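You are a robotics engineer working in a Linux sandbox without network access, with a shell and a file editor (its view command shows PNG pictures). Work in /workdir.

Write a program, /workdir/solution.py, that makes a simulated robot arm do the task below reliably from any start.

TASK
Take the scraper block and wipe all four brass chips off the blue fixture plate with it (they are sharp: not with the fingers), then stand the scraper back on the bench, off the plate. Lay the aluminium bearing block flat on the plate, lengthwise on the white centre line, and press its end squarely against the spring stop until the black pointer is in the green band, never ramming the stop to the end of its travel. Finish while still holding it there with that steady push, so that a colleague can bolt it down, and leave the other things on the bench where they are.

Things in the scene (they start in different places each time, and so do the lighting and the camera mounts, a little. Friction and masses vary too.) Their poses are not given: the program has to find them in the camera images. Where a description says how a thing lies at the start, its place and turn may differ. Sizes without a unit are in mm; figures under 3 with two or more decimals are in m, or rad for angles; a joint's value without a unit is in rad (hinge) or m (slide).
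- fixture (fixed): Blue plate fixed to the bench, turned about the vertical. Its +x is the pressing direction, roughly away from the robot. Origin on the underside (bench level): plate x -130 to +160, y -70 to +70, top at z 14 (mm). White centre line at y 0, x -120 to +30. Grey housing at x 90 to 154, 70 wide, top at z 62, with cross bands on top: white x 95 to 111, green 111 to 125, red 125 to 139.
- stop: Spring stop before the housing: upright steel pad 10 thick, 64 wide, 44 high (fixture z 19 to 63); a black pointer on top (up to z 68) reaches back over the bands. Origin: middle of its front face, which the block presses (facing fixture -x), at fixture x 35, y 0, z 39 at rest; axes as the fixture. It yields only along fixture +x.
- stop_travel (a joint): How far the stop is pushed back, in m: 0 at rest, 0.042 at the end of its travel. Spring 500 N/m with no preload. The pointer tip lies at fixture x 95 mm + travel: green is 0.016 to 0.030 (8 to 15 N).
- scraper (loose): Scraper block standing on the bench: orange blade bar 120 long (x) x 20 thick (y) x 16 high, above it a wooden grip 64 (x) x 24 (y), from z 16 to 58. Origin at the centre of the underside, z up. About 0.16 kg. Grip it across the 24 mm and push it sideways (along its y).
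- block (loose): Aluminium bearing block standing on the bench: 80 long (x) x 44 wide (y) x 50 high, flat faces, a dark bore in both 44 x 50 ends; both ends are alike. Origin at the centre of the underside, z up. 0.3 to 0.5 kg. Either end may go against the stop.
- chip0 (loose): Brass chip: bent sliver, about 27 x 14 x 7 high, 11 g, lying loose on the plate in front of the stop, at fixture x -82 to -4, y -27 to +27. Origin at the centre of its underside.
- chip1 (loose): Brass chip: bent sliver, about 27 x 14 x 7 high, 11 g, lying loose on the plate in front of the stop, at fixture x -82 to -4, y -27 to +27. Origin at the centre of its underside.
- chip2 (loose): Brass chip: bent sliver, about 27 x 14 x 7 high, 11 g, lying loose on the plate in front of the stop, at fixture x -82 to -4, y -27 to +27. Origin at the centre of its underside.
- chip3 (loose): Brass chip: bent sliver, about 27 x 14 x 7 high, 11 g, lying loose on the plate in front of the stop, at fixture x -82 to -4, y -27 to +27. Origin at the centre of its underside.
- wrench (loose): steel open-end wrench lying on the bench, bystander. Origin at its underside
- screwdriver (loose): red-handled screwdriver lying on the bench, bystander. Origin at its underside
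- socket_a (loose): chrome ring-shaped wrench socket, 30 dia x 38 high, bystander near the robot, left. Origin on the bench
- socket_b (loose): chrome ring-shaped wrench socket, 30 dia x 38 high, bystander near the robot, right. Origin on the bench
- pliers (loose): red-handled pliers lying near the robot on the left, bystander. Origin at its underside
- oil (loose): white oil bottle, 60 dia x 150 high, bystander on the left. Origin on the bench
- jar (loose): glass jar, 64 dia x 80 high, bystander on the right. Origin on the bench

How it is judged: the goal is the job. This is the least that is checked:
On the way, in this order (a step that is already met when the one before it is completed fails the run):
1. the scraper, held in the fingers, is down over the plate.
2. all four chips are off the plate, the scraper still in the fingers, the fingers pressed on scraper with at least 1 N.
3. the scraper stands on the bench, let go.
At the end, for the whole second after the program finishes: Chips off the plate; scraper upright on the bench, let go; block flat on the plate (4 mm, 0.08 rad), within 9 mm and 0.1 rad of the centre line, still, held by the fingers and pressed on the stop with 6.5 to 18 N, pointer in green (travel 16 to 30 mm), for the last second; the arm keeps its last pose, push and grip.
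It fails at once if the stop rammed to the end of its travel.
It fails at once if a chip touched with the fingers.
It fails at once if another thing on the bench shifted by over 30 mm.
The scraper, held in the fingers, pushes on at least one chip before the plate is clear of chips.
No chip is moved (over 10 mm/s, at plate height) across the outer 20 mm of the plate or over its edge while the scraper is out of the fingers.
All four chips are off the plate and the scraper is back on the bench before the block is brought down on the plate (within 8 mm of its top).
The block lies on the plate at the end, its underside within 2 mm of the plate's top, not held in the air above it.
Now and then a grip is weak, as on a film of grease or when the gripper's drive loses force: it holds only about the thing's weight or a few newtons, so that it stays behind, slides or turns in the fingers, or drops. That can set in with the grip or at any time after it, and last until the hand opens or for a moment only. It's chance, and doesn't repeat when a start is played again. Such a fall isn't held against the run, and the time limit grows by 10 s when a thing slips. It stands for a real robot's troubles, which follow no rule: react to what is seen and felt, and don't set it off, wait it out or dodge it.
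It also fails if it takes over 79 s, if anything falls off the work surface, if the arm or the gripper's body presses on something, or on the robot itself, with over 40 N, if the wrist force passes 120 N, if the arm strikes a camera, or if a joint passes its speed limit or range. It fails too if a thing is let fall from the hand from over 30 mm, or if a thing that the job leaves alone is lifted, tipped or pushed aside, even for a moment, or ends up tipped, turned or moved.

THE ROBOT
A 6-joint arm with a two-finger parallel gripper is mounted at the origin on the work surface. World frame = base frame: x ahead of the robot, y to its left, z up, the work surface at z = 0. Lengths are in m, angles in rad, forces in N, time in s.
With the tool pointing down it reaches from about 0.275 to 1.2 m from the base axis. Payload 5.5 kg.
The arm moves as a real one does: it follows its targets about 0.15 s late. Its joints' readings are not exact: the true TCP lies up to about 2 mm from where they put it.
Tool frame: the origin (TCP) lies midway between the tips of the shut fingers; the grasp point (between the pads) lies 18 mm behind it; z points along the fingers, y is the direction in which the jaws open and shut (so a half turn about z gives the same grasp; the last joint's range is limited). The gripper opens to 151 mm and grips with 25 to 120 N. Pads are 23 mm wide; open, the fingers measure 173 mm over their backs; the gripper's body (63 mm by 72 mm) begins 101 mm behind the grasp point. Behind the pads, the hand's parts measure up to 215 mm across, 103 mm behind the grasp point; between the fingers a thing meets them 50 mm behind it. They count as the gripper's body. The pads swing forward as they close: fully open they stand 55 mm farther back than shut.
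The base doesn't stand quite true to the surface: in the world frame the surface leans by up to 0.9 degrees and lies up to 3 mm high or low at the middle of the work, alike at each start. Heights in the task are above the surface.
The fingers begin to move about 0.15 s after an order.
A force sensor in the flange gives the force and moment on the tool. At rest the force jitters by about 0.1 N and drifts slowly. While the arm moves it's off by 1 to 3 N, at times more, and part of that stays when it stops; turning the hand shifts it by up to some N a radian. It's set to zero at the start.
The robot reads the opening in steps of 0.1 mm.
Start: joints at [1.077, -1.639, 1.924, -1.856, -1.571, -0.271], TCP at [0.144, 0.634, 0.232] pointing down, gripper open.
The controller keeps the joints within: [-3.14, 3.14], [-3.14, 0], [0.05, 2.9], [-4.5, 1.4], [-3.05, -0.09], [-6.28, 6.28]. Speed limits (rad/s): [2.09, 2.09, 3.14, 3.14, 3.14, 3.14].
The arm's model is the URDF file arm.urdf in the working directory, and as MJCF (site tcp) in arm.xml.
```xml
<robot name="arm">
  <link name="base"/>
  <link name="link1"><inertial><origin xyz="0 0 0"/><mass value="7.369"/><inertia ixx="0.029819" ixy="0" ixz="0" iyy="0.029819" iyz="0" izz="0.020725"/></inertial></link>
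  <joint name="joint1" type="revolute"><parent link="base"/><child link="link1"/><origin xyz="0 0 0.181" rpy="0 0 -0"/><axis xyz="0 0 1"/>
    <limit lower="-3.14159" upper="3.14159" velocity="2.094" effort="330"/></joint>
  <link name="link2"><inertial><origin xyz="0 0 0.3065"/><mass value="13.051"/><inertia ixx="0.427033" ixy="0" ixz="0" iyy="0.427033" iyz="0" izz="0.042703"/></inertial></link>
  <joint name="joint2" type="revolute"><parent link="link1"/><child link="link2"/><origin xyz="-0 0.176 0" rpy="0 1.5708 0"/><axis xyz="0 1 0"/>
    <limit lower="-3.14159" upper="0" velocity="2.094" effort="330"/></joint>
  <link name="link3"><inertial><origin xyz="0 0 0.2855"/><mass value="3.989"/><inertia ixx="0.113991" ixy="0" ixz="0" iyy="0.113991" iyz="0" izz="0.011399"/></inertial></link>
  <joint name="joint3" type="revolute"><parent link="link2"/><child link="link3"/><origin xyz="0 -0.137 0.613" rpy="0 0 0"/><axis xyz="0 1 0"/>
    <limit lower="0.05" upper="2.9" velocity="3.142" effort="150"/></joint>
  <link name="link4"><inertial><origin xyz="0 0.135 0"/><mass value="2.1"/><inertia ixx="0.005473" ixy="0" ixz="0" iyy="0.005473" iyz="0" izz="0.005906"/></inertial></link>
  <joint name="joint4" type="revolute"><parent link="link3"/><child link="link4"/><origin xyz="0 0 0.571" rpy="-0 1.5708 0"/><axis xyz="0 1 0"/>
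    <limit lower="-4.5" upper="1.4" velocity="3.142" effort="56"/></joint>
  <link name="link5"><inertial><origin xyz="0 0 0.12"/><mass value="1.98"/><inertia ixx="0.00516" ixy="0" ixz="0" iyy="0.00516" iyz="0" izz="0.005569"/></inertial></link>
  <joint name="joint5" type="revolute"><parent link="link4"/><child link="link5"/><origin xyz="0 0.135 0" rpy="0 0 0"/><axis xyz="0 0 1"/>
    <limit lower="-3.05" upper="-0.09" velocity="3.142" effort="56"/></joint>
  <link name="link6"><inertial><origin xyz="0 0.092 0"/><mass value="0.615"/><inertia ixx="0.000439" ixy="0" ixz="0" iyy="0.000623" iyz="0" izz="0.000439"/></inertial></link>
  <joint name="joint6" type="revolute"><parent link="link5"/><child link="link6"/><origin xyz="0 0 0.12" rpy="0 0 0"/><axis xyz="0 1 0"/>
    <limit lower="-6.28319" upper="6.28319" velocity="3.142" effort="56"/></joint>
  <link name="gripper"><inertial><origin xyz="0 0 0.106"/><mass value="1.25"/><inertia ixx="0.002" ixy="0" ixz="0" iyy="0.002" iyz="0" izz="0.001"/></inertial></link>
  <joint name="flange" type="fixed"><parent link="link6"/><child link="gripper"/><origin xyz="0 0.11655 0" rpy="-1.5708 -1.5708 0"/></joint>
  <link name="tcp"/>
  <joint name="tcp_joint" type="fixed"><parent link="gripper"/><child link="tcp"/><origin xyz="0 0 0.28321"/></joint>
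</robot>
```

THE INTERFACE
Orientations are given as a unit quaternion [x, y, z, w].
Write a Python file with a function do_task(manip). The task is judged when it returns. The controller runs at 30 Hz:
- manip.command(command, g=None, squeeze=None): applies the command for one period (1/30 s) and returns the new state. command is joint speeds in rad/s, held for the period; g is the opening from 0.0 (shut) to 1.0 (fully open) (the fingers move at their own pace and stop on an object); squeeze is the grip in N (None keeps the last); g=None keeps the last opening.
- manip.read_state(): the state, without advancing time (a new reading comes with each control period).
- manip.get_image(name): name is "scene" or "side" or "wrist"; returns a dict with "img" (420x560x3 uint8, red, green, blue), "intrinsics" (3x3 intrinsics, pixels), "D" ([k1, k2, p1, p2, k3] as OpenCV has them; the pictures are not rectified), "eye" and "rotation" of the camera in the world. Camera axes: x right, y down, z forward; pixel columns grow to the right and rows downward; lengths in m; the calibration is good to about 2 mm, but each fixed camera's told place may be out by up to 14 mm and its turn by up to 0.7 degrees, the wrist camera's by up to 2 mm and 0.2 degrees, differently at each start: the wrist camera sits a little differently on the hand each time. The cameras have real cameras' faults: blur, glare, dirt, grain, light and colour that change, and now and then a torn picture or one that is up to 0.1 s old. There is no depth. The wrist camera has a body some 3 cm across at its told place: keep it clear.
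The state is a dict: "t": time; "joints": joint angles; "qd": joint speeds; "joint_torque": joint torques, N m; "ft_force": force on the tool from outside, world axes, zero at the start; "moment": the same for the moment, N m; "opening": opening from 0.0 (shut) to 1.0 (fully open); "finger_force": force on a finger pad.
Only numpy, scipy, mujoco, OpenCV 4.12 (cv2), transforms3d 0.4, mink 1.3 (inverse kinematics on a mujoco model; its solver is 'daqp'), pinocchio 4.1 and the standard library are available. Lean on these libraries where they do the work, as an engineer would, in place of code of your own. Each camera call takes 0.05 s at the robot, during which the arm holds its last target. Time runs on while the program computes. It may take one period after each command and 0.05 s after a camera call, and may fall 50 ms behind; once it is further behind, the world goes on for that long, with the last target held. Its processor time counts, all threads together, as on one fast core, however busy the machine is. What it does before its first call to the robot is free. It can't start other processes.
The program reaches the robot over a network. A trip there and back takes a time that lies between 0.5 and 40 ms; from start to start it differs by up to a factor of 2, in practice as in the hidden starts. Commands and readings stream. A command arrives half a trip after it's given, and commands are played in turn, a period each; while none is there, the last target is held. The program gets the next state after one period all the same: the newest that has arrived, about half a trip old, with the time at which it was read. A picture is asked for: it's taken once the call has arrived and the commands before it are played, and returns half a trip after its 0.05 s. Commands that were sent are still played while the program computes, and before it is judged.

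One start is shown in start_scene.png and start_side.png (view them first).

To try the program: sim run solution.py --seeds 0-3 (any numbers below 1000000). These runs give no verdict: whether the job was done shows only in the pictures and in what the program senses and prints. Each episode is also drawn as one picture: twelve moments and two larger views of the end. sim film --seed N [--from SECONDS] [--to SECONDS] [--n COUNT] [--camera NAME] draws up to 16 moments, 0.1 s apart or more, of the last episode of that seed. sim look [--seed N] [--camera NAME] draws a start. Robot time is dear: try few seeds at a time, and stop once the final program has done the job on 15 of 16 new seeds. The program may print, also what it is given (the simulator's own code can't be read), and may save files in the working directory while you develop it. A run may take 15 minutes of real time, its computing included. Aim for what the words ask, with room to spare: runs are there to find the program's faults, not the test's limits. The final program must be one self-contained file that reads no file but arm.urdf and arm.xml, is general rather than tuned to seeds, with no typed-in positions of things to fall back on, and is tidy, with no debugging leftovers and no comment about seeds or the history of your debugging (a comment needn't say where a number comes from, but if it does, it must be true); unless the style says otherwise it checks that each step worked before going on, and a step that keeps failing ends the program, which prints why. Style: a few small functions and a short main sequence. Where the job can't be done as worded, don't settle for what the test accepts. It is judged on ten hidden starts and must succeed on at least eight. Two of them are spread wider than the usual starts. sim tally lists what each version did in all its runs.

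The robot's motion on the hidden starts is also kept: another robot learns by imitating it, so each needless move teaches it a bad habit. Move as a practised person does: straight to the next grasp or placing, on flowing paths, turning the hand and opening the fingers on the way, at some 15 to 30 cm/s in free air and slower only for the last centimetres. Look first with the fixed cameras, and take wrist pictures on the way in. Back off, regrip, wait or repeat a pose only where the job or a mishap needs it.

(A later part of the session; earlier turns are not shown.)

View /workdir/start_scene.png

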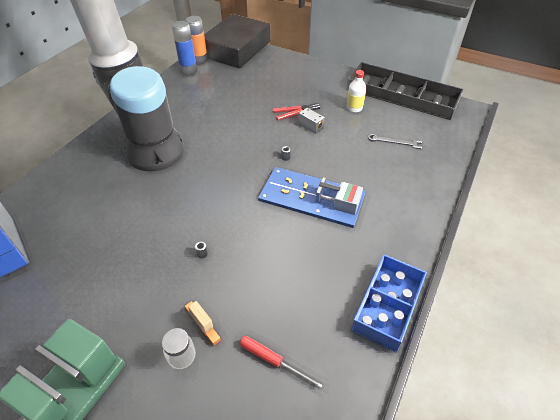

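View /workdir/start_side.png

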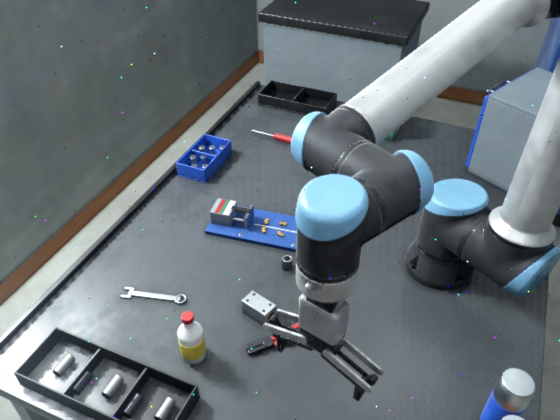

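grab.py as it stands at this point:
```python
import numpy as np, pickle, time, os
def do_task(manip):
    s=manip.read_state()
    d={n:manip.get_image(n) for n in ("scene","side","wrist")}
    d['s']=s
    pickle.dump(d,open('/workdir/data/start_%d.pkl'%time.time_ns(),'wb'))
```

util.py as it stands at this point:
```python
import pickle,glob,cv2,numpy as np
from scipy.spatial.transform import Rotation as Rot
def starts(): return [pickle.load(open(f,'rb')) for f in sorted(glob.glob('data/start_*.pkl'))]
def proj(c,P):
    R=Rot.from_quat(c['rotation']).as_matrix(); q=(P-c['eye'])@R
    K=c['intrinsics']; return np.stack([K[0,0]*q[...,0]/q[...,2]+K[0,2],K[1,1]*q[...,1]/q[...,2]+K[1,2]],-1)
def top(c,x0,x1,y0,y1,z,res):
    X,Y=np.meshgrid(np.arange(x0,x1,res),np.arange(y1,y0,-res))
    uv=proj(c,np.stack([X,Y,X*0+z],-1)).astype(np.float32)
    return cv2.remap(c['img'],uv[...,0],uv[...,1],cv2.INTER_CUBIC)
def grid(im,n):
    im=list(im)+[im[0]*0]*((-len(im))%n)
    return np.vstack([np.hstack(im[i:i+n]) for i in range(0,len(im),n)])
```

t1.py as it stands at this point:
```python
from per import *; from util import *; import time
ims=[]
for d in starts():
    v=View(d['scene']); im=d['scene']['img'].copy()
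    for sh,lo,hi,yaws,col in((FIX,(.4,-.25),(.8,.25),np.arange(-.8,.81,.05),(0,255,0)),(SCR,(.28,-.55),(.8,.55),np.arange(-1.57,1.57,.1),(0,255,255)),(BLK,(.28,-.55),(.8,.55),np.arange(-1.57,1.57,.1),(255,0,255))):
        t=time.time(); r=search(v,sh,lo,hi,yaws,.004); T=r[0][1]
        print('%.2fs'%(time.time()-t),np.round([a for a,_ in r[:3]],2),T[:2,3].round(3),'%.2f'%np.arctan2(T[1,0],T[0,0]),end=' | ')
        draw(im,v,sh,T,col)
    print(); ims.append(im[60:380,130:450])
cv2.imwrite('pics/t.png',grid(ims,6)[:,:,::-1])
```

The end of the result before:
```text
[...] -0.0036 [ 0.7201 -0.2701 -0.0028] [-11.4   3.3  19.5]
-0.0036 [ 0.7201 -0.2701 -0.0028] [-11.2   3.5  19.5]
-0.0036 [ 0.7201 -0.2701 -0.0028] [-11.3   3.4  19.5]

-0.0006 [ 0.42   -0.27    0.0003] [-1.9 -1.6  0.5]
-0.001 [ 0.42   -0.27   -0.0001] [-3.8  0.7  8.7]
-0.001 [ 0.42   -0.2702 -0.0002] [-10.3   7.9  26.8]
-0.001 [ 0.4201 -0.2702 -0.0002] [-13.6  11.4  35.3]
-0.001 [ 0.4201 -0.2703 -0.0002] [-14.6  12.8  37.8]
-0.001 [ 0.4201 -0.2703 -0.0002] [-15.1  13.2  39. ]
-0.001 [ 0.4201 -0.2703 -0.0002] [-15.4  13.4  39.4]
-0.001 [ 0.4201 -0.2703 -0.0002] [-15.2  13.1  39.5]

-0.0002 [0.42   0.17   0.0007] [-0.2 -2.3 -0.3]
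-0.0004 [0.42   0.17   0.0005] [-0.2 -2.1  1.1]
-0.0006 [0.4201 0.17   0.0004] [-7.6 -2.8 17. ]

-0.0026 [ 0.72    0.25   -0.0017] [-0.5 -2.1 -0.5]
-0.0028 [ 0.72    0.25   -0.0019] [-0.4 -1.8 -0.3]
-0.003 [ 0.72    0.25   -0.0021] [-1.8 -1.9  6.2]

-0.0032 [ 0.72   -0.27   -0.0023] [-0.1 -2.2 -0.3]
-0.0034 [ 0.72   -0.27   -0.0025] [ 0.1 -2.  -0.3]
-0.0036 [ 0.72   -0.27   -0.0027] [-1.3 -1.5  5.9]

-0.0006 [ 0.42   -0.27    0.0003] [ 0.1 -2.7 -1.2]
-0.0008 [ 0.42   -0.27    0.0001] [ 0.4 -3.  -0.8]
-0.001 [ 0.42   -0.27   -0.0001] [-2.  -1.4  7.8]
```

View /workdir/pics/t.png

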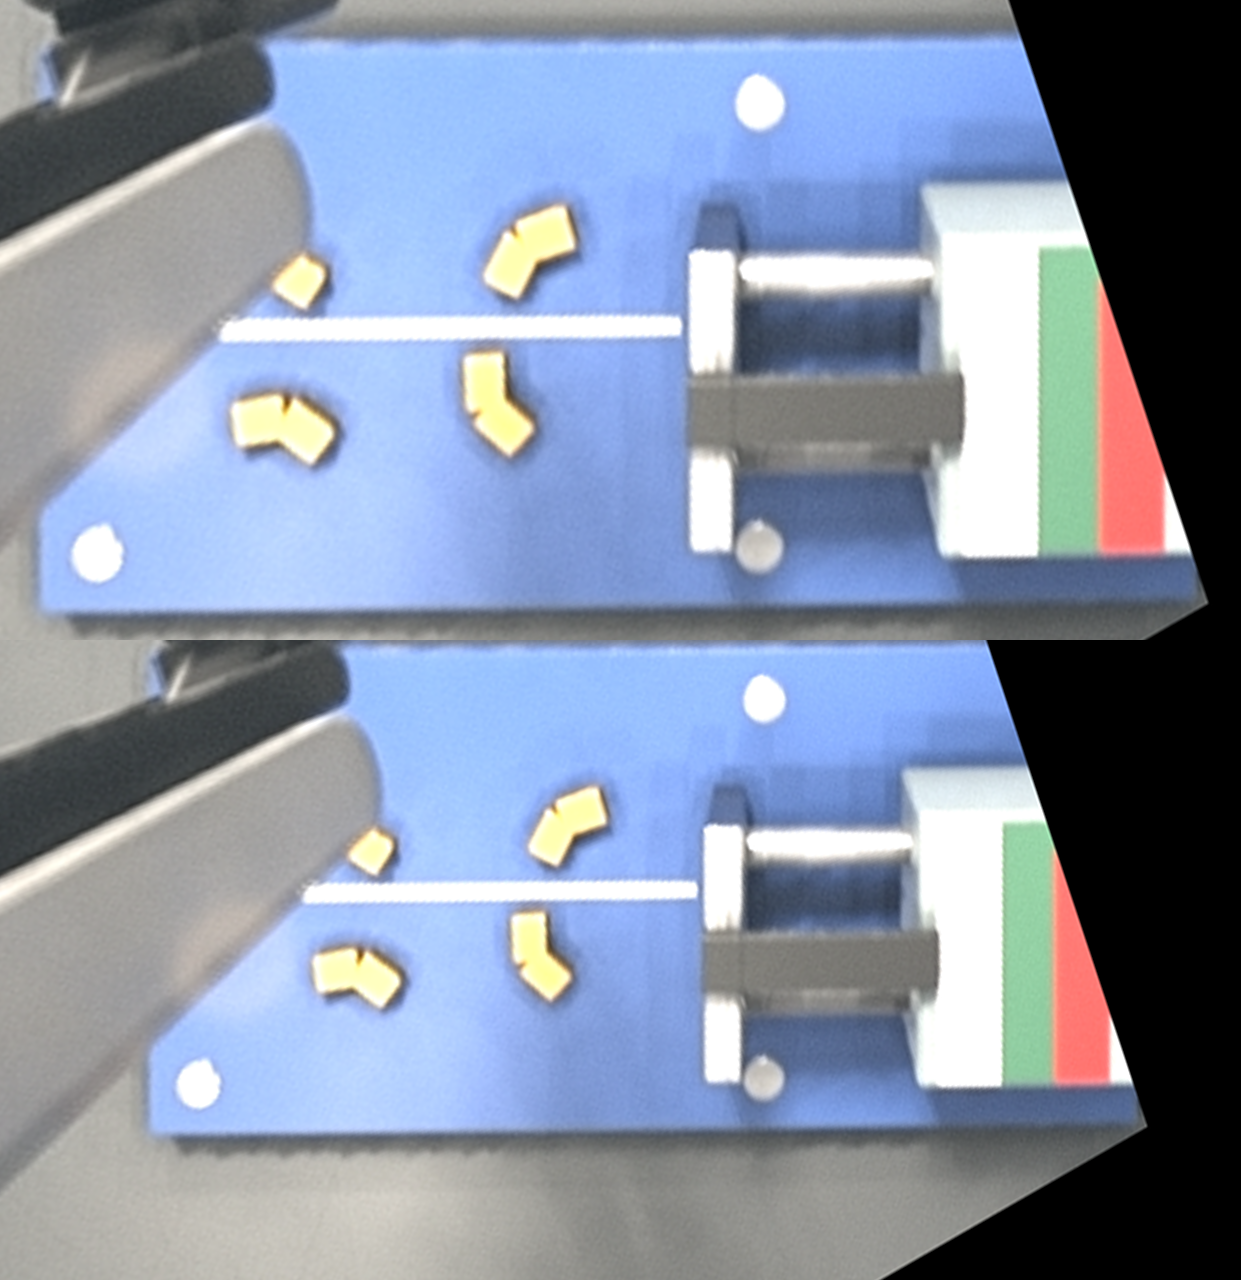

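```bash
cd /workdir; cat > solution.py <<'E'
"""Wipe the chips off the fixture plate, then press the bearing block on the spring stop.

Positions are in the bench frame (the base frame levelled to the work surface).
A pose is (x, y, z, yaw); the hand's has a fifth entry, its tilt about the jaw axis.
"""
import itertools
from collections import deque

import cv2
import mink
import mujoco
import numpy as np
from scipy.spatial.transform import Rotation

cv2.setNumThreads(1)

DT = 1 / 30
# The work surface in the base frame, measured by touching it with the fingertips.
BENCH = np.eye(4)
BENCH[:3, :3] = Rotation.from_euler("xy", [0.00115, 0.0086]).as_matrix()
BENCH[2, 3] = 0.0039

FAST, NEAR, SLOW, CREEP = 0.28, 0.14, 0.04, 0.008  # m/s
TURN = 1.2                # rad/s
FULL_OPENING = 0.151
SQUEEZE = 50.0
CARRY = 0.052             # a carried thing's underside clears the sockets
PLATE_TOP, PLATE_SIDE = 0.014, 0.070
STOP_FACE, SPRING, GREEN_MIDDLE = 0.035, 500.0, 0.023
WIPE_X = -0.040           # the blade spans the chips and passes 15 mm before the stop
TRIES = 4


class Mishap(Exception):
    """A step went wrong and may be tried again."""


class Failure(Exception):
    """The job can't go on."""


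def matrix(pose):
    """Homogeneous matrix of a pose."""
    frame = np.eye(4)
    frame[:3, :3] = Rotation.from_euler("ZY", np.r_[pose, 0][3:5]).as_matrix()
    frame[:3, 3] = pose[:3]
    return frame


def offset(pose, x=0.0, y=0.0, z=0.0):
    """The pose moved along its own level axes."""
    c, s = np.cos(pose[3]), np.sin(pose[3])
    return pose[:4] + np.array([c * x - s * y, s * x + c * y, z, 0])


def local(pose, point):
    """A point in the frame of a pose."""
    return matrix(pose)[:3, :3].T @ (point[:3] - pose[:3])


# ---------------------------------------------------------------- seeing

class Shape:
    """Boxes (x0, x1, y0, y1, z0, z1 in mm; flat ones are markings), sampled along their level edges."""

    def __init__(self, boxes, spacing=0.006):
        self.boxes = np.reshape(boxes, (-1, 3, 2)) / 1000
        self.solids = self.boxes[self.boxes[:, 2, 1] > self.boxes[:, 2, 0]]
        samples = set()
        for box, along in itertools.product(self.boxes, (0, 1)):
            count = max(1, round(np.ptp(box[along]) / spacing))
            axes = list(box)
            axes[along] = np.linspace(*box[along], 2 * count + 1)[1::2]
            samples |= {(*point, along) for point in itertools.product(*axes)}
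        samples = np.array(sorted(samples))
        self.points, self.along_y = samples[:, :3], samples[:, 3] > 0

    def visible(self, eye):
        """Which samples the shape itself doesn't hide from an eye in its own frame."""
        slabs = self.solids + [3e-4, -3e-4] - self.points[:, None, :, None]
        hits = slabs / (eye - self.points + 1e-9)[:, None, :, None]
        enter, leave = hits.min(3).max(2), hits.max(3).min(2)
        return ~((enter < leave) & (leave > 0)).any(1)


SCRAPER = Shape([(-60, 60, -10, 10, 0, 16), (-32, 32, -12, 12, 16, 58)])
BLOCK = Shape([(-40, 40, -22, 22, 0, 50)]
              + [(x - 4, x + 4, y - 4, y + 4, 50, 50) for x in (-28, 28) for y in (-12, 12)])
STOP_BOXES = [(35, 45, -32, 32, 19, 63), (35, 95, -8, 8, 63, 68)]
STOP = Shape(STOP_BOXES)
FIXTURE = Shape([(-130, 160, -70, 70, 0, 14), (-120, 30, -2.5, 2.5, 14, 14), (90, 154, -35, 35, 14, 62),
                 (111, 125, -32, 32, 62, 62), (125, 139, -32, 32, 62, 62)] + STOP_BOXES, spacing=0.009)


class View:
    """A picture, with a mask of the parts that aren't hidden by the hand."""

    def __init__(self, shot):
        self.image = shot["img"].astype(np.float32)
        if np.any(shot["D"]):
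            self.image = cv2.undistort(self.image, shot["intrinsics"], shot["D"])
        camera = np.eye(4)
        camera[:3, :3], camera[:3, 3] = Rotation.from_quat(shot["rotation"]).as_matrix(), shot["eye"]
        camera = np.linalg.inv(BENCH) @ camera
        self.camera, self.eye = camera, camera[:3, 3]
        self.projection = shot["intrinsics"] @ np.linalg.inv(camera)[:3]
        self.mask = np.pad(np.ones(np.subtract(self.image.shape[:2], 6), np.uint8), 3)

    def pixels(self, points, frame=np.eye(4)):
        rays = np.c_[points, np.ones(len(points))] @ (self.projection @ frame).T
        return rays[:, :2] / rays[:, 2:]

    def hide(self, boxes, frame, margin=0.004):
        for box in boxes + [-margin, margin]:
            corners = self.pixels(np.array(list(itertools.product(*box))), frame)
            cv2.fillConvexPoly(self.mask, cv2.convexHull(corners.astype(np.int32)), 0)

    def plan(self, origin, size, cell):
        """The picture and its mask, laid on the level grid whose first cell is at the pose origin."""
        grid = matrix(origin)[:, [0, 1, 3]] * [cell, cell, 1]
        warp = self.projection @ grid, tuple(int(n) for n in size)
        return (cv2.warpPerspective(self.image, *warp, flags=cv2.INTER_LINEAR | cv2.WARP_INVERSE_MAP,
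                                    borderMode=cv2.BORDER_REPLICATE),
                cv2.warpPerspective(self.mask, *warp, flags=cv2.INTER_NEAREST | cv2.WARP_INVERSE_MAP))


def edge_field(image, mask):
    """Edge normals as doubled-angle vectors, of length near 1 wherever an edge stands out of the grain."""
    image = cv2.GaussianBlur(image, (0, 0), 0.8)
    gx, gy = cv2.Sobel(image, -1, 1, 0), cv2.Sobel(image, -1, 0, 1)
    xx, yy, xy = (cv2.transform(p, np.ones((1, 3))) for p in (gx * gx, gy * gy, gx * gy))
    weight = mask / (xx + yy + 4 * np.percentile((xx + yy)[::3, ::3], 35) + 300)
    return cv2.GaussianBlur(np.dstack([(xx - yy) * weight, 2 * xy * weight]), (0, 0), 0.7)


class Search:
    """A grid of poses round a guess, scored by how well a shape's edges fit the pictures added so far."""

    def __init__(self, shape, guess, reach, cell, turns):
        self.shape, self.guess, self.cell, self.turns = shape, np.array(guess, float), cell, turns
        self.half = np.rint(np.multiply(reach, (1, 1)) / cell).astype(int)
        self.size = 2 * self.half + 1
        self.x, self.y = np.meshgrid(*(cell * np.arange(-n, n + 1) for n in self.half))
        self.score = np.zeros((len(turns), *self.x.shape), np.float32)
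        self.peak = 0.0

    def add(self, view):
        points, (nx, ny) = self.shape.points, self.size
        spins = np.exp(1j * self.turns)
        cells = spins[:, None] * (points[:, 0] + 1j * points[:, 1]) / self.cell
        cells = np.rint(np.stack([cells.real, cells.imag], -1)).astype(int)
        seen = np.array([self.shape.visible(local(self.guess + [0, 0, 0, turn], view.eye)) for turn in self.turns])
        score = np.zeros_like(self.score)
        for z in np.unique(points[seen.any(0), 2]):
            level = points[:, 2] == z
            low, high = cells[:, level].min((0, 1)) - 3, cells[:, level].max((0, 1)) + 3
            origin = offset(self.guess, *(low - self.half) * self.cell, z)
            field = edge_field(*view.plan(origin, high - low + self.size, self.cell))
            for k, normal in enumerate(spins ** 2):
                fit = cv2.transform(field, np.array([[normal.real, normal.imag]]))
                used = level & seen[k]
                for (i, j), along_y in zip(cells[k, used] - low, self.shape.along_y[used]):
                    (np.add if along_y else np.subtract)(score[k], fit[j:j + ny, i:i + nx], out=score[k])
        self.score += score / seen.sum(1)[:, None, None]
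        return self

    def best(self, bonus=0.0):
        """The best pose; its score is left in peak."""
        score = self.score + bonus
        k, j, i = np.unravel_index(score.argmax(), score.shape)
        self.peak = float(score[k, j, i])
        return offset(self.guess, self.x[j, i], self.y[j, i]) + [0, 0, 0, self.turns[k]]

    def near(self, pose, x, y):
        """Which grid places lie within the ranges x and y in the frame of pose."""
        start = local(pose, self.guess)
        places = start[0] + 1j * start[1] + (self.x + 1j * self.y) * np.exp(1j * (self.guess[3] - pose[3]))
        return (x[0] < places.real) & (places.real < x[1]) & (y[0] < places.imag) & (places.imag < y[1])

    def tints(self, view, z):
        """The share of orange, and of any strong colour, round each grid place at height z."""
        image, _ = view.plan(offset(self.guess, *-self.half * self.cell, z), self.size, self.cell)
        image = cv2.GaussianBlur(image, (0, 0), 1) + 10
        hue, saturation, _ = cv2.split(cv2.cvtColor(image / np.median(image[::4, ::4], (0, 1)), cv2.COLOR_RGB2HSV))
        strong = np.clip((saturation - 0.12) / 0.15, 0, 1)
        return [cv2.GaussianBlur(tint, (0, 0), 0.008 / self.cell) for tint in (strong * (abs(hue - 33) < 19), strong)]


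class Thing:
    """Something on the bench, whose pose is refined from wrist pictures."""

    def __init__(self, name, shape, width=0.0, grip_height=0.0):
        self.name, self.shape, self.width, self.grip_height = name, shape, width, grip_height
        self.height = shape.solids[:, 2].max()
        self.pose = self.search = None

    def expect(self, pose, reach=0.036):
        swing = 0.08 if self.shape is FIXTURE else 0.24
        self.pose = np.array(pose, float)
        self.search = Search(self.shape, pose, reach, 0.0012, np.linspace(-swing, swing, 17))

    def see(self, view):
        search = self.search.add(view)
        self.pose = search.best(bonus=-0.05 * (search.x ** 2 + search.y ** 2) / 0.03 ** 2)

    def grasp(self, above=0.0):
        return offset(self.pose, z=self.grip_height + above)


def survey(robot, fixture, scraper, block):
    """Find the three things roughly with the scene camera."""
    shots = [robot.manip.get_image("scene") for _ in range(3)]
    view = View(dict(shots[0], img=np.sort([shot["img"] for shot in shots], 0)[1]))
    ahead = (0.56, 0, 0, 0)
    search = Search(FIXTURE, ahead, (0.22, 0.3), 0.003, np.arange(-0.9, 0.91, 0.04)).add(view)
    fixture.expect(search.best())
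    turns = np.arange(-np.pi / 2, np.pi / 2, 0.1)
    search = Search(SCRAPER, ahead, (0.27, 0.55), 0.003, turns).add(view)
    taken = search.near(fixture.pose, (-0.15, 0.18), (-0.09, 0.09))
    scraper.expect(search.best(0.5 * search.tints(view, 0.03)[0] - taken))
    taken |= search.near(scraper.pose, (-0.08, 0.08), (-0.04, 0.04))
    search = Search(BLOCK, ahead, (0.27, 0.55), 0.003, turns).add(view)
    block.expect(search.best(-0.5 * search.tints(view, 0.025)[1] - taken))


def chips_on_plate(view, fixture):
    """Whether anything brass-coloured shows on the plate in front of the stop."""
    image, mask = view.plan(offset(fixture.pose, -0.128, -0.068, PLATE_TOP), (160, 137), 0.001)
    red, green, blue = cv2.split(cv2.GaussianBlur(image, (0, 0), 1.5))
    brass = ((red - blue > 0.25 * red + 8) & (green - blue > 0.15 * red)).astype(np.uint8) & mask
    return cv2.morphologyEx(brass, cv2.MORPH_OPEN, np.ones((6, 6), np.uint8)).any()


# ---------------------------------------------------------------- moving

class Robot:
    """The hand follows a smoothed copy of a leading point, so that successive moves flow into each other."""

    SMOOTHING = np.hanning(15)[1:-1] / np.hanning(15).sum()
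    DOWN = np.diag([1.0, -1.0, -1.0, 1.0])

    def __init__(self, manip):
        model = mujoco.MjModel.from_xml_path("arm.xml")
        self.target, self.actual = mink.Configuration(model), mink.Configuration(model)
        self.task = mink.FrameTask("tcp", "site", position_cost=1.0, orientation_cost=1.0)
        self.limits = [mink.ConfigurationLimit(model)]
        self.manip, self.state = manip, manip.read_state()
        self.target.update(self.state["joints"])
        self.opening, self.held, self.last_look = FULL_OPENING, None, -1.0
        self.forces = deque([self.state["ft_force"]], maxlen=12)
        self.halt()

    def frame(self):
        """Where the hand is, as a matrix with z up the fingers."""
        self.actual.update(self.state["joints"])
        return np.linalg.inv(BENCH) @ self.actual.get_transform_frame_to_world("tcp", "site").as_matrix() @ self.DOWN

    def pose(self):
        frame = self.frame()
        return np.r_[frame[:3, 3], Rotation.from_matrix(frame[:3, :3]).as_euler("ZYX")[:2]]

    def gap(self):
        return self.state["opening"] * FULL_OPENING

    def force(self, periods):
        return np.mean(list(self.forces)[-periods:], 0)

    def halt(self):
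        """Drop the rest of the move and stay where the hand is."""
        self.lead = self.pose()
        self.trail = deque([self.lead] * len(self.SMOOTHING), maxlen=len(self.SMOOTHING))

    def tick(self):
        self.trail.append(self.lead)
        self.task.set_target(mink.SE3.from_matrix(BENCH @ matrix(self.SMOOTHING @ self.trail) @ self.DOWN))
        speeds = mink.solve_ik(self.target, [self.task], DT, "daqp", 1e-8, limits=self.limits)
        speeds /= max(1.0, np.abs(speeds).max() / 1.8)
        self.target.integrate_inplace(speeds, DT)
        self.state = self.manip.command(speeds, g=self.opening / FULL_OPENING, squeeze=SQUEEZE)
        self.forces.append(self.state["ft_force"])
        if self.held and self.gap() < self.held.width - 0.008:
            thing, self.held = self.held, None
            raise Mishap(f"the {thing.name} slipped out of the fingers")

    def wait(self, seconds):
        for _ in range(round(seconds / DT)):
            self.tick()

    def go(self, goal, speed, watch=(), until=None):
        """Lead the hand to goal (a pose, or a function giving it). True if until() stopped it on the way."""
        while True:
            way = np.r_[goal() if callable(goal) else goal, 0][:5] - self.lead
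            periods = max(1, round(max(np.linalg.norm(way[:3]) / speed, np.abs(way[3:]).max() / TURN) / DT))
            self.lead = self.lead + way / periods
            self.tick()
            if until and until():
                return True
            self.glance(watch)
            if periods == 1:
                return False

    def settle(self, until=None):
        """Let the hand catch up with the lead. True if until() stopped it on the way."""
        for _ in range(30):
            if np.abs(self.pose() - self.lead)[:3].max() < 0.0007:
                break
            self.tick()
            if until and until():
                return True
        return False

    def look(self):
        """A wrist picture, with the hand and what it holds masked out."""
        view, hand, half = View(self.manip.get_image("wrist")), self.frame(), self.gap() / 2
        self.last_look = self.state["t"]
        view.hide(np.array([[(-0.012, 0.012), (half, half + 0.012), (0, 0.06)],
                            [(-0.012, 0.012), (-half - 0.012, -half), (0, 0.06)],
                            [(-0.03, 0.02), (half, half + 0.035), (0.045, 0.15)],
                            [(-0.03, 0.02), (-half - 0.035, -half), (0.045, 0.15)],
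                            [(-0.06, 0.02), (-0.05, 0.05), (0.11, 0.15)]]), hand)
        if self.held:
            view.hide(self.held.shape.solids - [[0], [0], [self.held.grip_height]], hand)
        return view

    def glance(self, things):
        """Now and then, refine the pose of the first of the things that is in the wrist camera's sight."""
        if things and self.state["t"] - self.last_look > 0.25:
            hand = self.pose()
            for thing in things:
                x, y, z = local(hand, thing.pose)
                if -0.12 < x < 0.1 and abs(y) < 0.5 * (0.223 - z):
                    return thing.see(self.look())

    def close_on(self, width):
        """Shut the fingers. True if they hold something of that width firmly."""
        self.opening, firm = 0.0, 0
        for _ in range(30):
            self.tick()
            firm = firm + 1 if self.state["finger_force"] > SQUEEZE / 2 else 0
            if firm == 3:
                return abs(self.gap() - width) < 0.005
        return False

    def let_go(self):
        self.held, self.opening = None, self.gap() + 0.018
        self.wait(0.3)

    def touch_down(self, goal, watch=()):
        """Lower the held thing to the pose goal() until it is felt to land; how much too high that was."""
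        def landed():
            return self.forces[-1][2] - np.median(self.forces, 0)[2] > 4.0

        for height, speed in ((0.014, NEAR), (0.003, SLOW), (-0.005, CREEP)):
            if self.go(lambda: offset(goal(), z=height), speed, watch if speed == NEAR else (), landed):
                break
        self.halt()
        return self.lead[2] - goal()[2]


# ---------------------------------------------------------------- the job

def pick(robot, thing, height, also_watch=()):
    """Come in over the thing at the given height, looking on the way, and grip it."""
    watch = (thing, *also_watch)
    robot.opening = thing.width + 0.024
    way = thing.pose[:2] - robot.lead[:2]
    if np.linalg.norm(way) > 0.1:
        middle = (robot.lead[:4] + thing.pose) / 2
        middle[:2] *= max(1.0, 0.42 / np.linalg.norm(middle[:2]))  # keep clear of the base
        middle[2] = (max(robot.lead[2], height) + height) / 2 + 0.01
        robot.go(middle, FAST, watch)
        short = np.r_[0.04 * way / np.linalg.norm(way), thing.pose[2] - height, 0]
        robot.go(lambda: thing.pose - short, FAST, watch)
    robot.go(lambda: offset(thing.pose, z=thing.height + 0.04), 0.2, watch)
    robot.go(lambda: offset(thing.pose, z=thing.height + 0.005), NEAR, watch)
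    resting = robot.force(12)[2]

    def bumped():
        return robot.force(1)[2] - resting > 8.0

    if robot.go(thing.grasp(), NEAR, until=bumped) or robot.settle(bumped):
        robot.halt()
        raise Mishap(f"the fingers bumped into something at the {thing.name}")
    grip(robot, thing)


def grip(robot, thing):
    if not robot.close_on(thing.width):
        raise Mishap(f"no firm grip on the {thing.name}")
    robot.held = thing


def lay_on_plate(robot, fixture, x, y):
    """Carry the held thing in from the side, clear of the stop, and land it at (x, y) on the plate."""
    thing, start = robot.held, local(fixture.pose, robot.lead)

    def spot(x, y, z):
        return lambda: offset(fixture.pose, x, y, z + thing.grip_height)

    if np.hypot(start[0] - x, start[1] - y) > 0.03:
        robot.go(offset(robot.lead, z=CARRY + thing.grip_height - robot.lead[2]), 0.2)
        if abs(start[1]) > 0.12:
            robot.go(spot(min(x, start[0]) / 3 + 2 * x / 3, np.sign(start[1]) * 0.1, CARRY + 0.005), FAST, [fixture])
        robot.go(spot(x, y, CARRY - 0.005), 0.2, [fixture])
    else:
        robot.go(offset(robot.lead, z=0.012), NEAR)
    error = robot.touch_down(spot(x, y, PLATE_TOP), [fixture])
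    print("land", thing.name, round(error * 1000, 1))
    if abs(error) > 0.002:
        raise Mishap(f"the {thing.name} has moved in the fingers")


def wipe(robot, fixture, side):
    """Draw the blade across the plate from the given side, until no chip shows on it."""
    start, end = side * (PLATE_SIDE - 0.008), -side * (PLATE_SIDE + 0.008)
    for _ in range(TRIES):
        lay_on_plate(robot, fixture, WIPE_X, start)
        stroke = offset(robot.lead, y=end - start, z=0.0007)
        robot.go(offset(robot.lead, z=0.0007), SLOW)
        robot.go(offset(stroke, y=side * 0.03), 0.12)
        robot.go(stroke, 0.07)
        robot.wait(0.15)
        robot.go(offset(stroke, y=side * 0.01, z=CARRY - PLATE_TOP), 0.2)
        robot.go(offset(robot.lead, y=side * 0.05), FAST)
        left = chips_on_plate(robot.look(), fixture)
        robot.go(offset(robot.lead, y=side * 0.11), FAST)
        if not (left or chips_on_plate(robot.look(), fixture)):
            return
        print("chips are left on the plate: wiping again")
    raise Failure("chips stay on the plate")


def put_back(robot, home):
    """Stand the held thing at the pose home and lift the hand off it."""
    thing = robot.held
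    robot.go(offset(home, z=thing.grip_height + CARRY), FAST)
    error = robot.touch_down(lambda: offset(home, z=thing.grip_height))
    print("back", thing.name, round(error * 1000, 1))
    robot.let_go()
    robot.go(offset(home, z=thing.height + 0.035), 0.2)


def press(robot, fixture):
    """Slide the block along the plate into the stop, until the pointer is in the middle of the green."""
    lay_on_plate(robot, fixture, STOP_FACE - 0.040 - 0.012, 0.0)
    robot.go(offset(robot.lead, x=0.012 + GREEN_MIDDLE), 0.03)
    robot.settle()
    robot.wait(0.5)
    robot.look()


def do_task(manip):
    robot = Robot(manip)
    fixture = Thing("fixture", FIXTURE)
    scraper = Thing("scraper", SCRAPER, width=0.024, grip_height=0.026)
    block = Thing("block", BLOCK, width=0.044, grip_height=0.020)
    try:
        survey(robot, fixture, scraper, block)
        pick(robot, scraper, 0.18, [fixture])
        home = scraper.pose
        wipe(robot, fixture, np.sign(local(fixture.pose, home)[1]))
        put_back(robot, home)
        block.expect(block.pose + np.r_[(fixture.pose - fixture.search.guess)[:3], 0])
        pick(robot, block, 0.12, [fixture])
        press(robot, fixture)
    except (Mishap, Failure) as why:
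        print("stopped:", why)
    for t in (fixture, scraper, block):
        print(t.name, t.search.guess.round(3), t.pose.round(4), round(t.search.peak, 2))
E
cat > harness_tail.py <<'E'

import pickle as _pk, time as _tm, sys as _sys
_real=do_task
class _M:
    def __init__(s,m): s.m=m; s.log=[]; s.pics=[]; s.ev=[]
    def tag(s):
        f=_sys._getframe(2); n=[]
        while f and f.f_code.co_name!='do_task': n.append(f.f_code.co_name); f=f.f_back
        return '/'.join(n[::-1])
    def read_state(s): return s.m.read_state()
    def command(s,c,g=None,squeeze=None):
        st=s.m.command(c,g=g,squeeze=squeeze); s.log.append(dict(st,cmd=c,g=g,tag=s.tag())); return st
    def get_image(s,n):
        c=s.m.get_image(n); s.pics.append(dict(c,name=n,tag=s.tag(),st=s.m.read_state())); return c
_see=Thing.see
def do_task(m):
    M=_M(m)
    def see(self,view):
        _see(self,view); M.pics[-1].update(thing=self.name,pose=self.pose.copy(),guess=self.search.guess,mask=view.mask,peak=self.search.peak)
    Thing.see=see
    try: _real(M)
    finally:
        M.tend=m.read_state()['t']
        for n in ('wrist','scene','side'): M.pics.append(dict(m.get_image(n),name=n,tag='end',st=m.read_state()))
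        key='%d'%(abs(M.pics[0]['eye'][0]*1e7)%1e5)
        print('log',key); _pk.dump((M.log,M.pics),open('/workdir/data/run_%s.pkl'%key,'wb'))
E
sim run grab.py --seeds 16-47 | tail -1
cat > t4.py <<'E'
import solution as S, time
from util import *
def draw(im,v,sh,p,col):
    ok=sh.visible(S.local(p,v.eye))
    for q in v.pixels(sh.points[ok],S.matrix(p)): cv2.circle(im,tuple(np.rint(q).astype(int).tolist()),0,col,-1)
if __name__=='__main__':
  ims=[]
  ob=S.Search.best
  def best(s,bonus=0.):
    p=ob(s,bonus); sc=(s.score+bonus).max(0); sc[s.near(p,(-.04,.04),(-.04,.04))]=0; print('%.2f/%.2f'%(s.peak,sc.max()),end=' '); return p
  S.Search.best=best
  for k,d in enumerate(starts()):
    class R:
        class manip:
            get_image=staticmethod(lambda n:d[n])
    T=[S.Thing('f',S.FIXTURE),S.Thing('s',S.SCRAPER),S.Thing('b',S.BLOCK)]
    t=time.time(); print(k,end=' '); S.survey(R,*T); print('%.2fs'%(time.time()-t),*[t.pose[[0,1,3]].round(2) for t in T],*[S.local(T[0].pose,t.pose)[:2].round(2) for t in T[1:]])
    im=d['scene']['img'].copy(); v=S.View(d['scene'])
    for t,c in zip(T,((0,255,0),(0,255,255),(255,0,255))): draw(im,v,t.shape,t.pose,c)
    ims.append(im[80:380,150:420])
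  cv2.imwrite('pics/t.png',grid(ims,8)[:,:,::-1])
E
python t4.py
```

View /workdir/pics/t.png

```text
32 run
0 0.69/0.31 1.16/0.67 0.58/0.30 0.55s [0.64 0.03 0.38] [ 0.61 -0.25  0.13] [0.45 0.19 0.03] [-0.14 -0.25] [-0.12  0.21]
1 0.47/0.28 0.84/0.61 0.45/0.35 0.72s [ 0.56 -0.07 -0.38] [ 0.58 -0.34 -0.07] [ 0.5   0.28 -0.87] [ 0.11 -0.25] [-0.18  0.3 ]
2 0.76/0.30 1.00/0.93 0.60/0.45 0.71s [0.62 0.03 0.06] [ 0.46 -0.41 -0.37] [0.54 0.31 0.23] [-0.19 -0.43] [-0.06  0.28]
3 0.73/0.37 1.24/0.90 0.58/0.37 0.78s [ 0.55 -0.01 -0.34] [ 0.55 -0.31 -0.67] [ 0.57  0.36 -0.27] [ 0.11 -0.28] [-0.1   0.36]
4 0.47/0.24 0.98/0.77 0.53/0.30 0.64s [ 0.61  0.02 -0.18] [ 0.41  0.35 -0.17] [ 0.51 -0.38 -0.27] [-0.25  0.29] [-0.02 -0.42]
5 0.76/0.38 1.13/0.85 0.59/0.39 0.51s [ 0.54 -0.04 -0.34] [ 0.49 -0.19 -0.17] [0.5  0.42 0.33] [ 0.01 -0.16] [-0.18  0.42]
6 0.75/0.39 1.29/0.89 0.62/0.31 0.67s [ 0.59 -0.03 -0.22] [ 0.6  -0.33  0.63] [ 0.51  0.37 -0.17] [ 0.08 -0.3 ] [-0.16  0.37]
7 0.62/0.30 1.16/0.67 0.47/0.27 0.74s [ 0.55  0.08 -0.1 ] [ 0.49  0.41 -0.27] [ 0.47 -0.34  0.23] [-0.1   0.32] [-0.04 -0.42]
8 0.54/0.28 1.13/0.77 0.61/0.32 0.76s [ 0.59 -0.05  0.22] [0.4  0.28 0.63] [ 0.47 -0.28 -0.27] [-0.12  0.36] [-0.17 -0.19]
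9 0.72/0.31 0.81/0.73 0.64/0.38 0.66s [0.52 0.02 0.22] [0.47 0.3  0.03] [ 0.4  -0.27 -0.37] [0.01 0.29] [-0.18 -0.26]
10 0.67/0.35 0.91/0.63 0.62/0.33 0.57s [ 0.56  0.06 -0.26] [ 0.5  -0.21  0.43] [ 0.51  0.25 -0.07] [ 0.01 -0.28] [-0.1   0.17]
11 0.75/0.40 1.24/0.80 0.66/0.34 0.65s [ 0.55 -0.01 -0.38] [ 0.43  0.22 -0.67] [ 0.42 -0.23  0.03] [-0.21  0.17] [-0.04 -0.25]
12 0.75/0.34 1.13/0.76 0.64/0.36 0.61s [ 0.63  0.04 -0.26] [ 0.61 -0.19 -0.47] [0.55 0.3  0.03] [ 0.04 -0.23] [-0.14  0.23]
13 0.63/0.34 1.10/0.90 0.56/0.44 0.58s [ 0.55  0.15 -0.18] [ 0.53 -0.4  -0.77] [0.4  0.4  0.33] [ 0.08 -0.55] [-0.19  0.22]
14 0.59/0.31 1.06/0.67 0.56/0.25 0.60s [0.67 0.05 0.3 ] [0.58 0.26 0.33] [ 0.46 -0.3  -0.47] [-0.03  0.23] [-0.31 -0.27]
15 0.75/0.33 1.23/0.86 0.71/0.31 0.69s [ 0.55  0.16 -0.38] [ 0.6   0.41 -0.07] [ 0.44 -0.3   0.13] [-0.05  0.25] [ 0.07 -0.47]
16 0.72/0.30 1.25/0.80 0.60/0.31 0.77s [ 0.55  0.06 -0.14] [ 0.52 -0.37  0.13] [0.43 0.21 0.33] [ 0.03 -0.43] [-0.14  0.13]
17 0.53/0.24 1.00/0.84 0.58/0.31 0.72s [ 0.54  0.   -0.1 ] [ 0.37  0.24 -0.07] [ 0.47 -0.45 -0.27] [-0.19  0.22] [-0.02 -0.46]
18 0.76/0.38 0.99/0.84 0.68/0.31 0.74s [ 0.53 -0.06 -0.34] [ 0.51  0.23 -0.37] [ 0.48 -0.23 -0.17] [-0.11  0.27] [ 0.01 -0.18]
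19 0.70/0.34 1.23/0.98 0.61/0.39 0.75s [ 0.6   0.06 -0.34] [0.6  0.33 0.03] [ 0.57 -0.32  0.43] [-0.09  0.26] [ 0.09 -0.37]
20 0.77/0.37 1.24/0.84 0.63/0.44 0.72s [ 0.56 -0.06  0.02] [0.44 0.28 0.43] [ 0.52 -0.4  -0.37] [-0.11  0.35] [-0.04 -0.34]
21 0.75/0.32 1.23/0.82 0.63/0.45 0.68s [0.54 0.01 0.1 ] [0.52 0.34 0.33] [ 0.4  -0.38 -0.77] [0.01 0.33] [-0.18 -0.36]
22 0.66/0.34 0.86/0.71 0.54/0.29 0.72s [ 0.59  0.09 -0.34] [ 0.4   0.26 -0.47] [ 0.49 -0.37 -0.07] [-0.24  0.1 ] [ 0.06 -0.47]
23 0.77/0.37 1.25/0.88 0.64/0.30 0.72s [ 0.63  0.02 -0.3 ] [ 0.49 -0.37 -0.47] [ 0.63  0.36 -0.17] [-0.02 -0.42] [-0.1   0.32]
24 0.76/0.35 1.24/0.75 0.63/0.31 0.74s [0.58 0.01 0.18] [ 0.56  0.32 -0.47] [ 0.52 -0.24 -0.27] [0.04 0.31] [-0.11 -0.23]
25 0.74/0.33 1.22/0.92 0.58/0.44 0.71s [ 0.56 -0.08  0.02] [ 0.61 -0.35 -0.57] [0.47 0.39 0.33] [ 0.04 -0.28] [-0.08  0.46]
26 0.77/0.37 1.25/0.92 0.68/0.37 0.69s [ 0.56 -0.13 -0.1 ] [ 0.38 -0.35  0.03] [0.57 0.2  0.03] [-0.15 -0.24] [-0.02  0.33]
27 0.74/0.30 0.91/0.65 0.66/0.33 0.61s [ 0.58  0.1  -0.14] [ 0.6  -0.23 -0.27] [ 0.6   0.28 -0.47] [ 0.07 -0.32] [-0.    0.18]
28 0.75/0.35 1.13/0.76 0.59/0.34 0.74s [ 0.61  0.14 -0.38] [ 0.63 -0.3   0.43] [0.4  0.33 0.73] [ 0.18 -0.4 ] [-0.27  0.1 ]
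29 0.69/0.34 0.99/0.83 0.56/0.35 0.73s [ 0.52 -0.1  -0.18] [ 0.58 -0.35 -0.17] [ 0.46  0.27 -0.07] [ 0.1  -0.23] [-0.13  0.36]
30 0.74/0.31 1.23/0.76 0.70/0.34 0.71s [0.52 0.   0.06] [ 0.46  0.36 -0.47] [ 0.58 -0.18  0.63] [-0.04  0.36] [ 0.05 -0.19]
31 0.77/0.43 1.19/0.97 0.65/0.38 0.70s [ 0.59 -0.08 -0.02] [ 0.57 -0.34 -0.27] [0.6  0.33 0.73] [-0.02 -0.26] [-0.    0.41]
32 0.65/0.32 1.11/0.84 0.64/0.39 0.76s [ 0.48  0.07 -0.14] [0.59 0.28 0.23] [ 0.47 -0.34  0.13] [0.09 0.23] [ 0.05 -0.4 ]
33 0.70/0.38 0.87/0.73 0.55/0.32 0.69s [ 0.53  0.03 -0.22] [ 0.46 -0.22  0.33] [ 0.57  0.29 -0.57] [-0.01 -0.26] [-0.01  0.26]
34 0.71/0.32 1.22/0.93 0.69/0.38 0.70s [0.49 0.08 0.34] [0.4  0.37 0.43] [ 0.61 -0.3  -0.07] [0.01 0.3 ] [-0.01 -0.41]
35 0.69/0.32 1.13/0.93 0.57/0.29 0.71s [0.61 0.04 0.14] [0.46 0.3  0.23] [ 0.55 -0.33  0.13] [-0.12  0.28] [-0.11 -0.35]
36 0.77/0.31 1.00/0.88 0.72/0.36 0.72s [ 0.57  0.1  -0.1 ] [ 0.4  -0.42  0.03] [ 0.62  0.33 -0.37] [-0.11 -0.53] [0.03 0.23]
37 0.57/0.30 1.21/0.70 0.61/0.48 0.72s [ 0.6  -0.05  0.14] [ 0.43 -0.24 -0.17] [0.52 0.31 0.43] [-0.19 -0.16] [-0.03  0.37]
38 0.75/0.32 1.10/0.83 0.69/0.31 0.72s [ 0.5  -0.02  0.1 ] [ 0.49  0.16 -0.17] [ 0.56 -0.44 -0.57] [0.01 0.19] [ 0.02 -0.42]
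39 0.73/0.33 1.20/0.89 0.68/0.30 0.72s [ 0.52  0.08 -0.18] [ 0.49  0.26 -0.67] [ 0.6  -0.27  0.33] [-0.06  0.17] [ 0.14 -0.33]
40 0.56/0.32 0.92/0.58 0.53/0.37 0.71s [ 0.58  0.07 -0.34] [0.55 0.35 0.03] [ 0.54 -0.24 -0.17] [-0.12  0.25] [ 0.06 -0.31]
41 0.72/0.36 1.26/0.86 0.63/0.32 0.70s [0.48 0.16 0.26] [0.49 0.29 0.33] [ 0.57 -0.4   0.53] [0.04 0.12] [-0.06 -0.57]
42 0.75/0.31 1.17/0.78 0.68/0.40 0.71s [0.58 0.06 0.14] [ 0.48 -0.3   0.13] [0.5  0.35 0.33] [-0.15 -0.34] [-0.04  0.3 ]
43 0.62/0.30 0.92/0.73 0.54/0.36 0.64s [ 0.51 -0.11  0.26] [ 0.58 -0.23  0.13] [0.49 0.35 0.43] [ 0.04 -0.14] [0.1  0.45]
44 0.64/0.31 0.90/0.80 0.52/0.29 0.72s [ 0.58 -0.04  0.38] [ 0.58 -0.22 -0.07] [ 0.42  0.29 -0.07] [-0.06 -0.17] [-0.02  0.37]
45 0.46/0.24 0.75/0.63 0.44/0.21 0.71s [0.5  0.11 0.26] [ 0.52  0.35 -0.07] [ 0.56 -0.25  0.23] [0.08 0.22] [-0.03 -0.36]
46 0.75/0.35 1.28/0.91 0.56/0.38 0.74s [ 0.54 -0.08  0.1 ] [ 0.54 -0.31  0.13] [0.53 0.39 0.23] [-0.02 -0.22] [0.03 0.47]
47 0.68/0.29 1.18/0.87 0.60/0.35 0.76s [ 0.67  0.14 -0.3 ] [ 0.48 -0.41  0.33] [0.54 0.29 0.23] [-0.02 -0.58] [-0.17  0.11]
```

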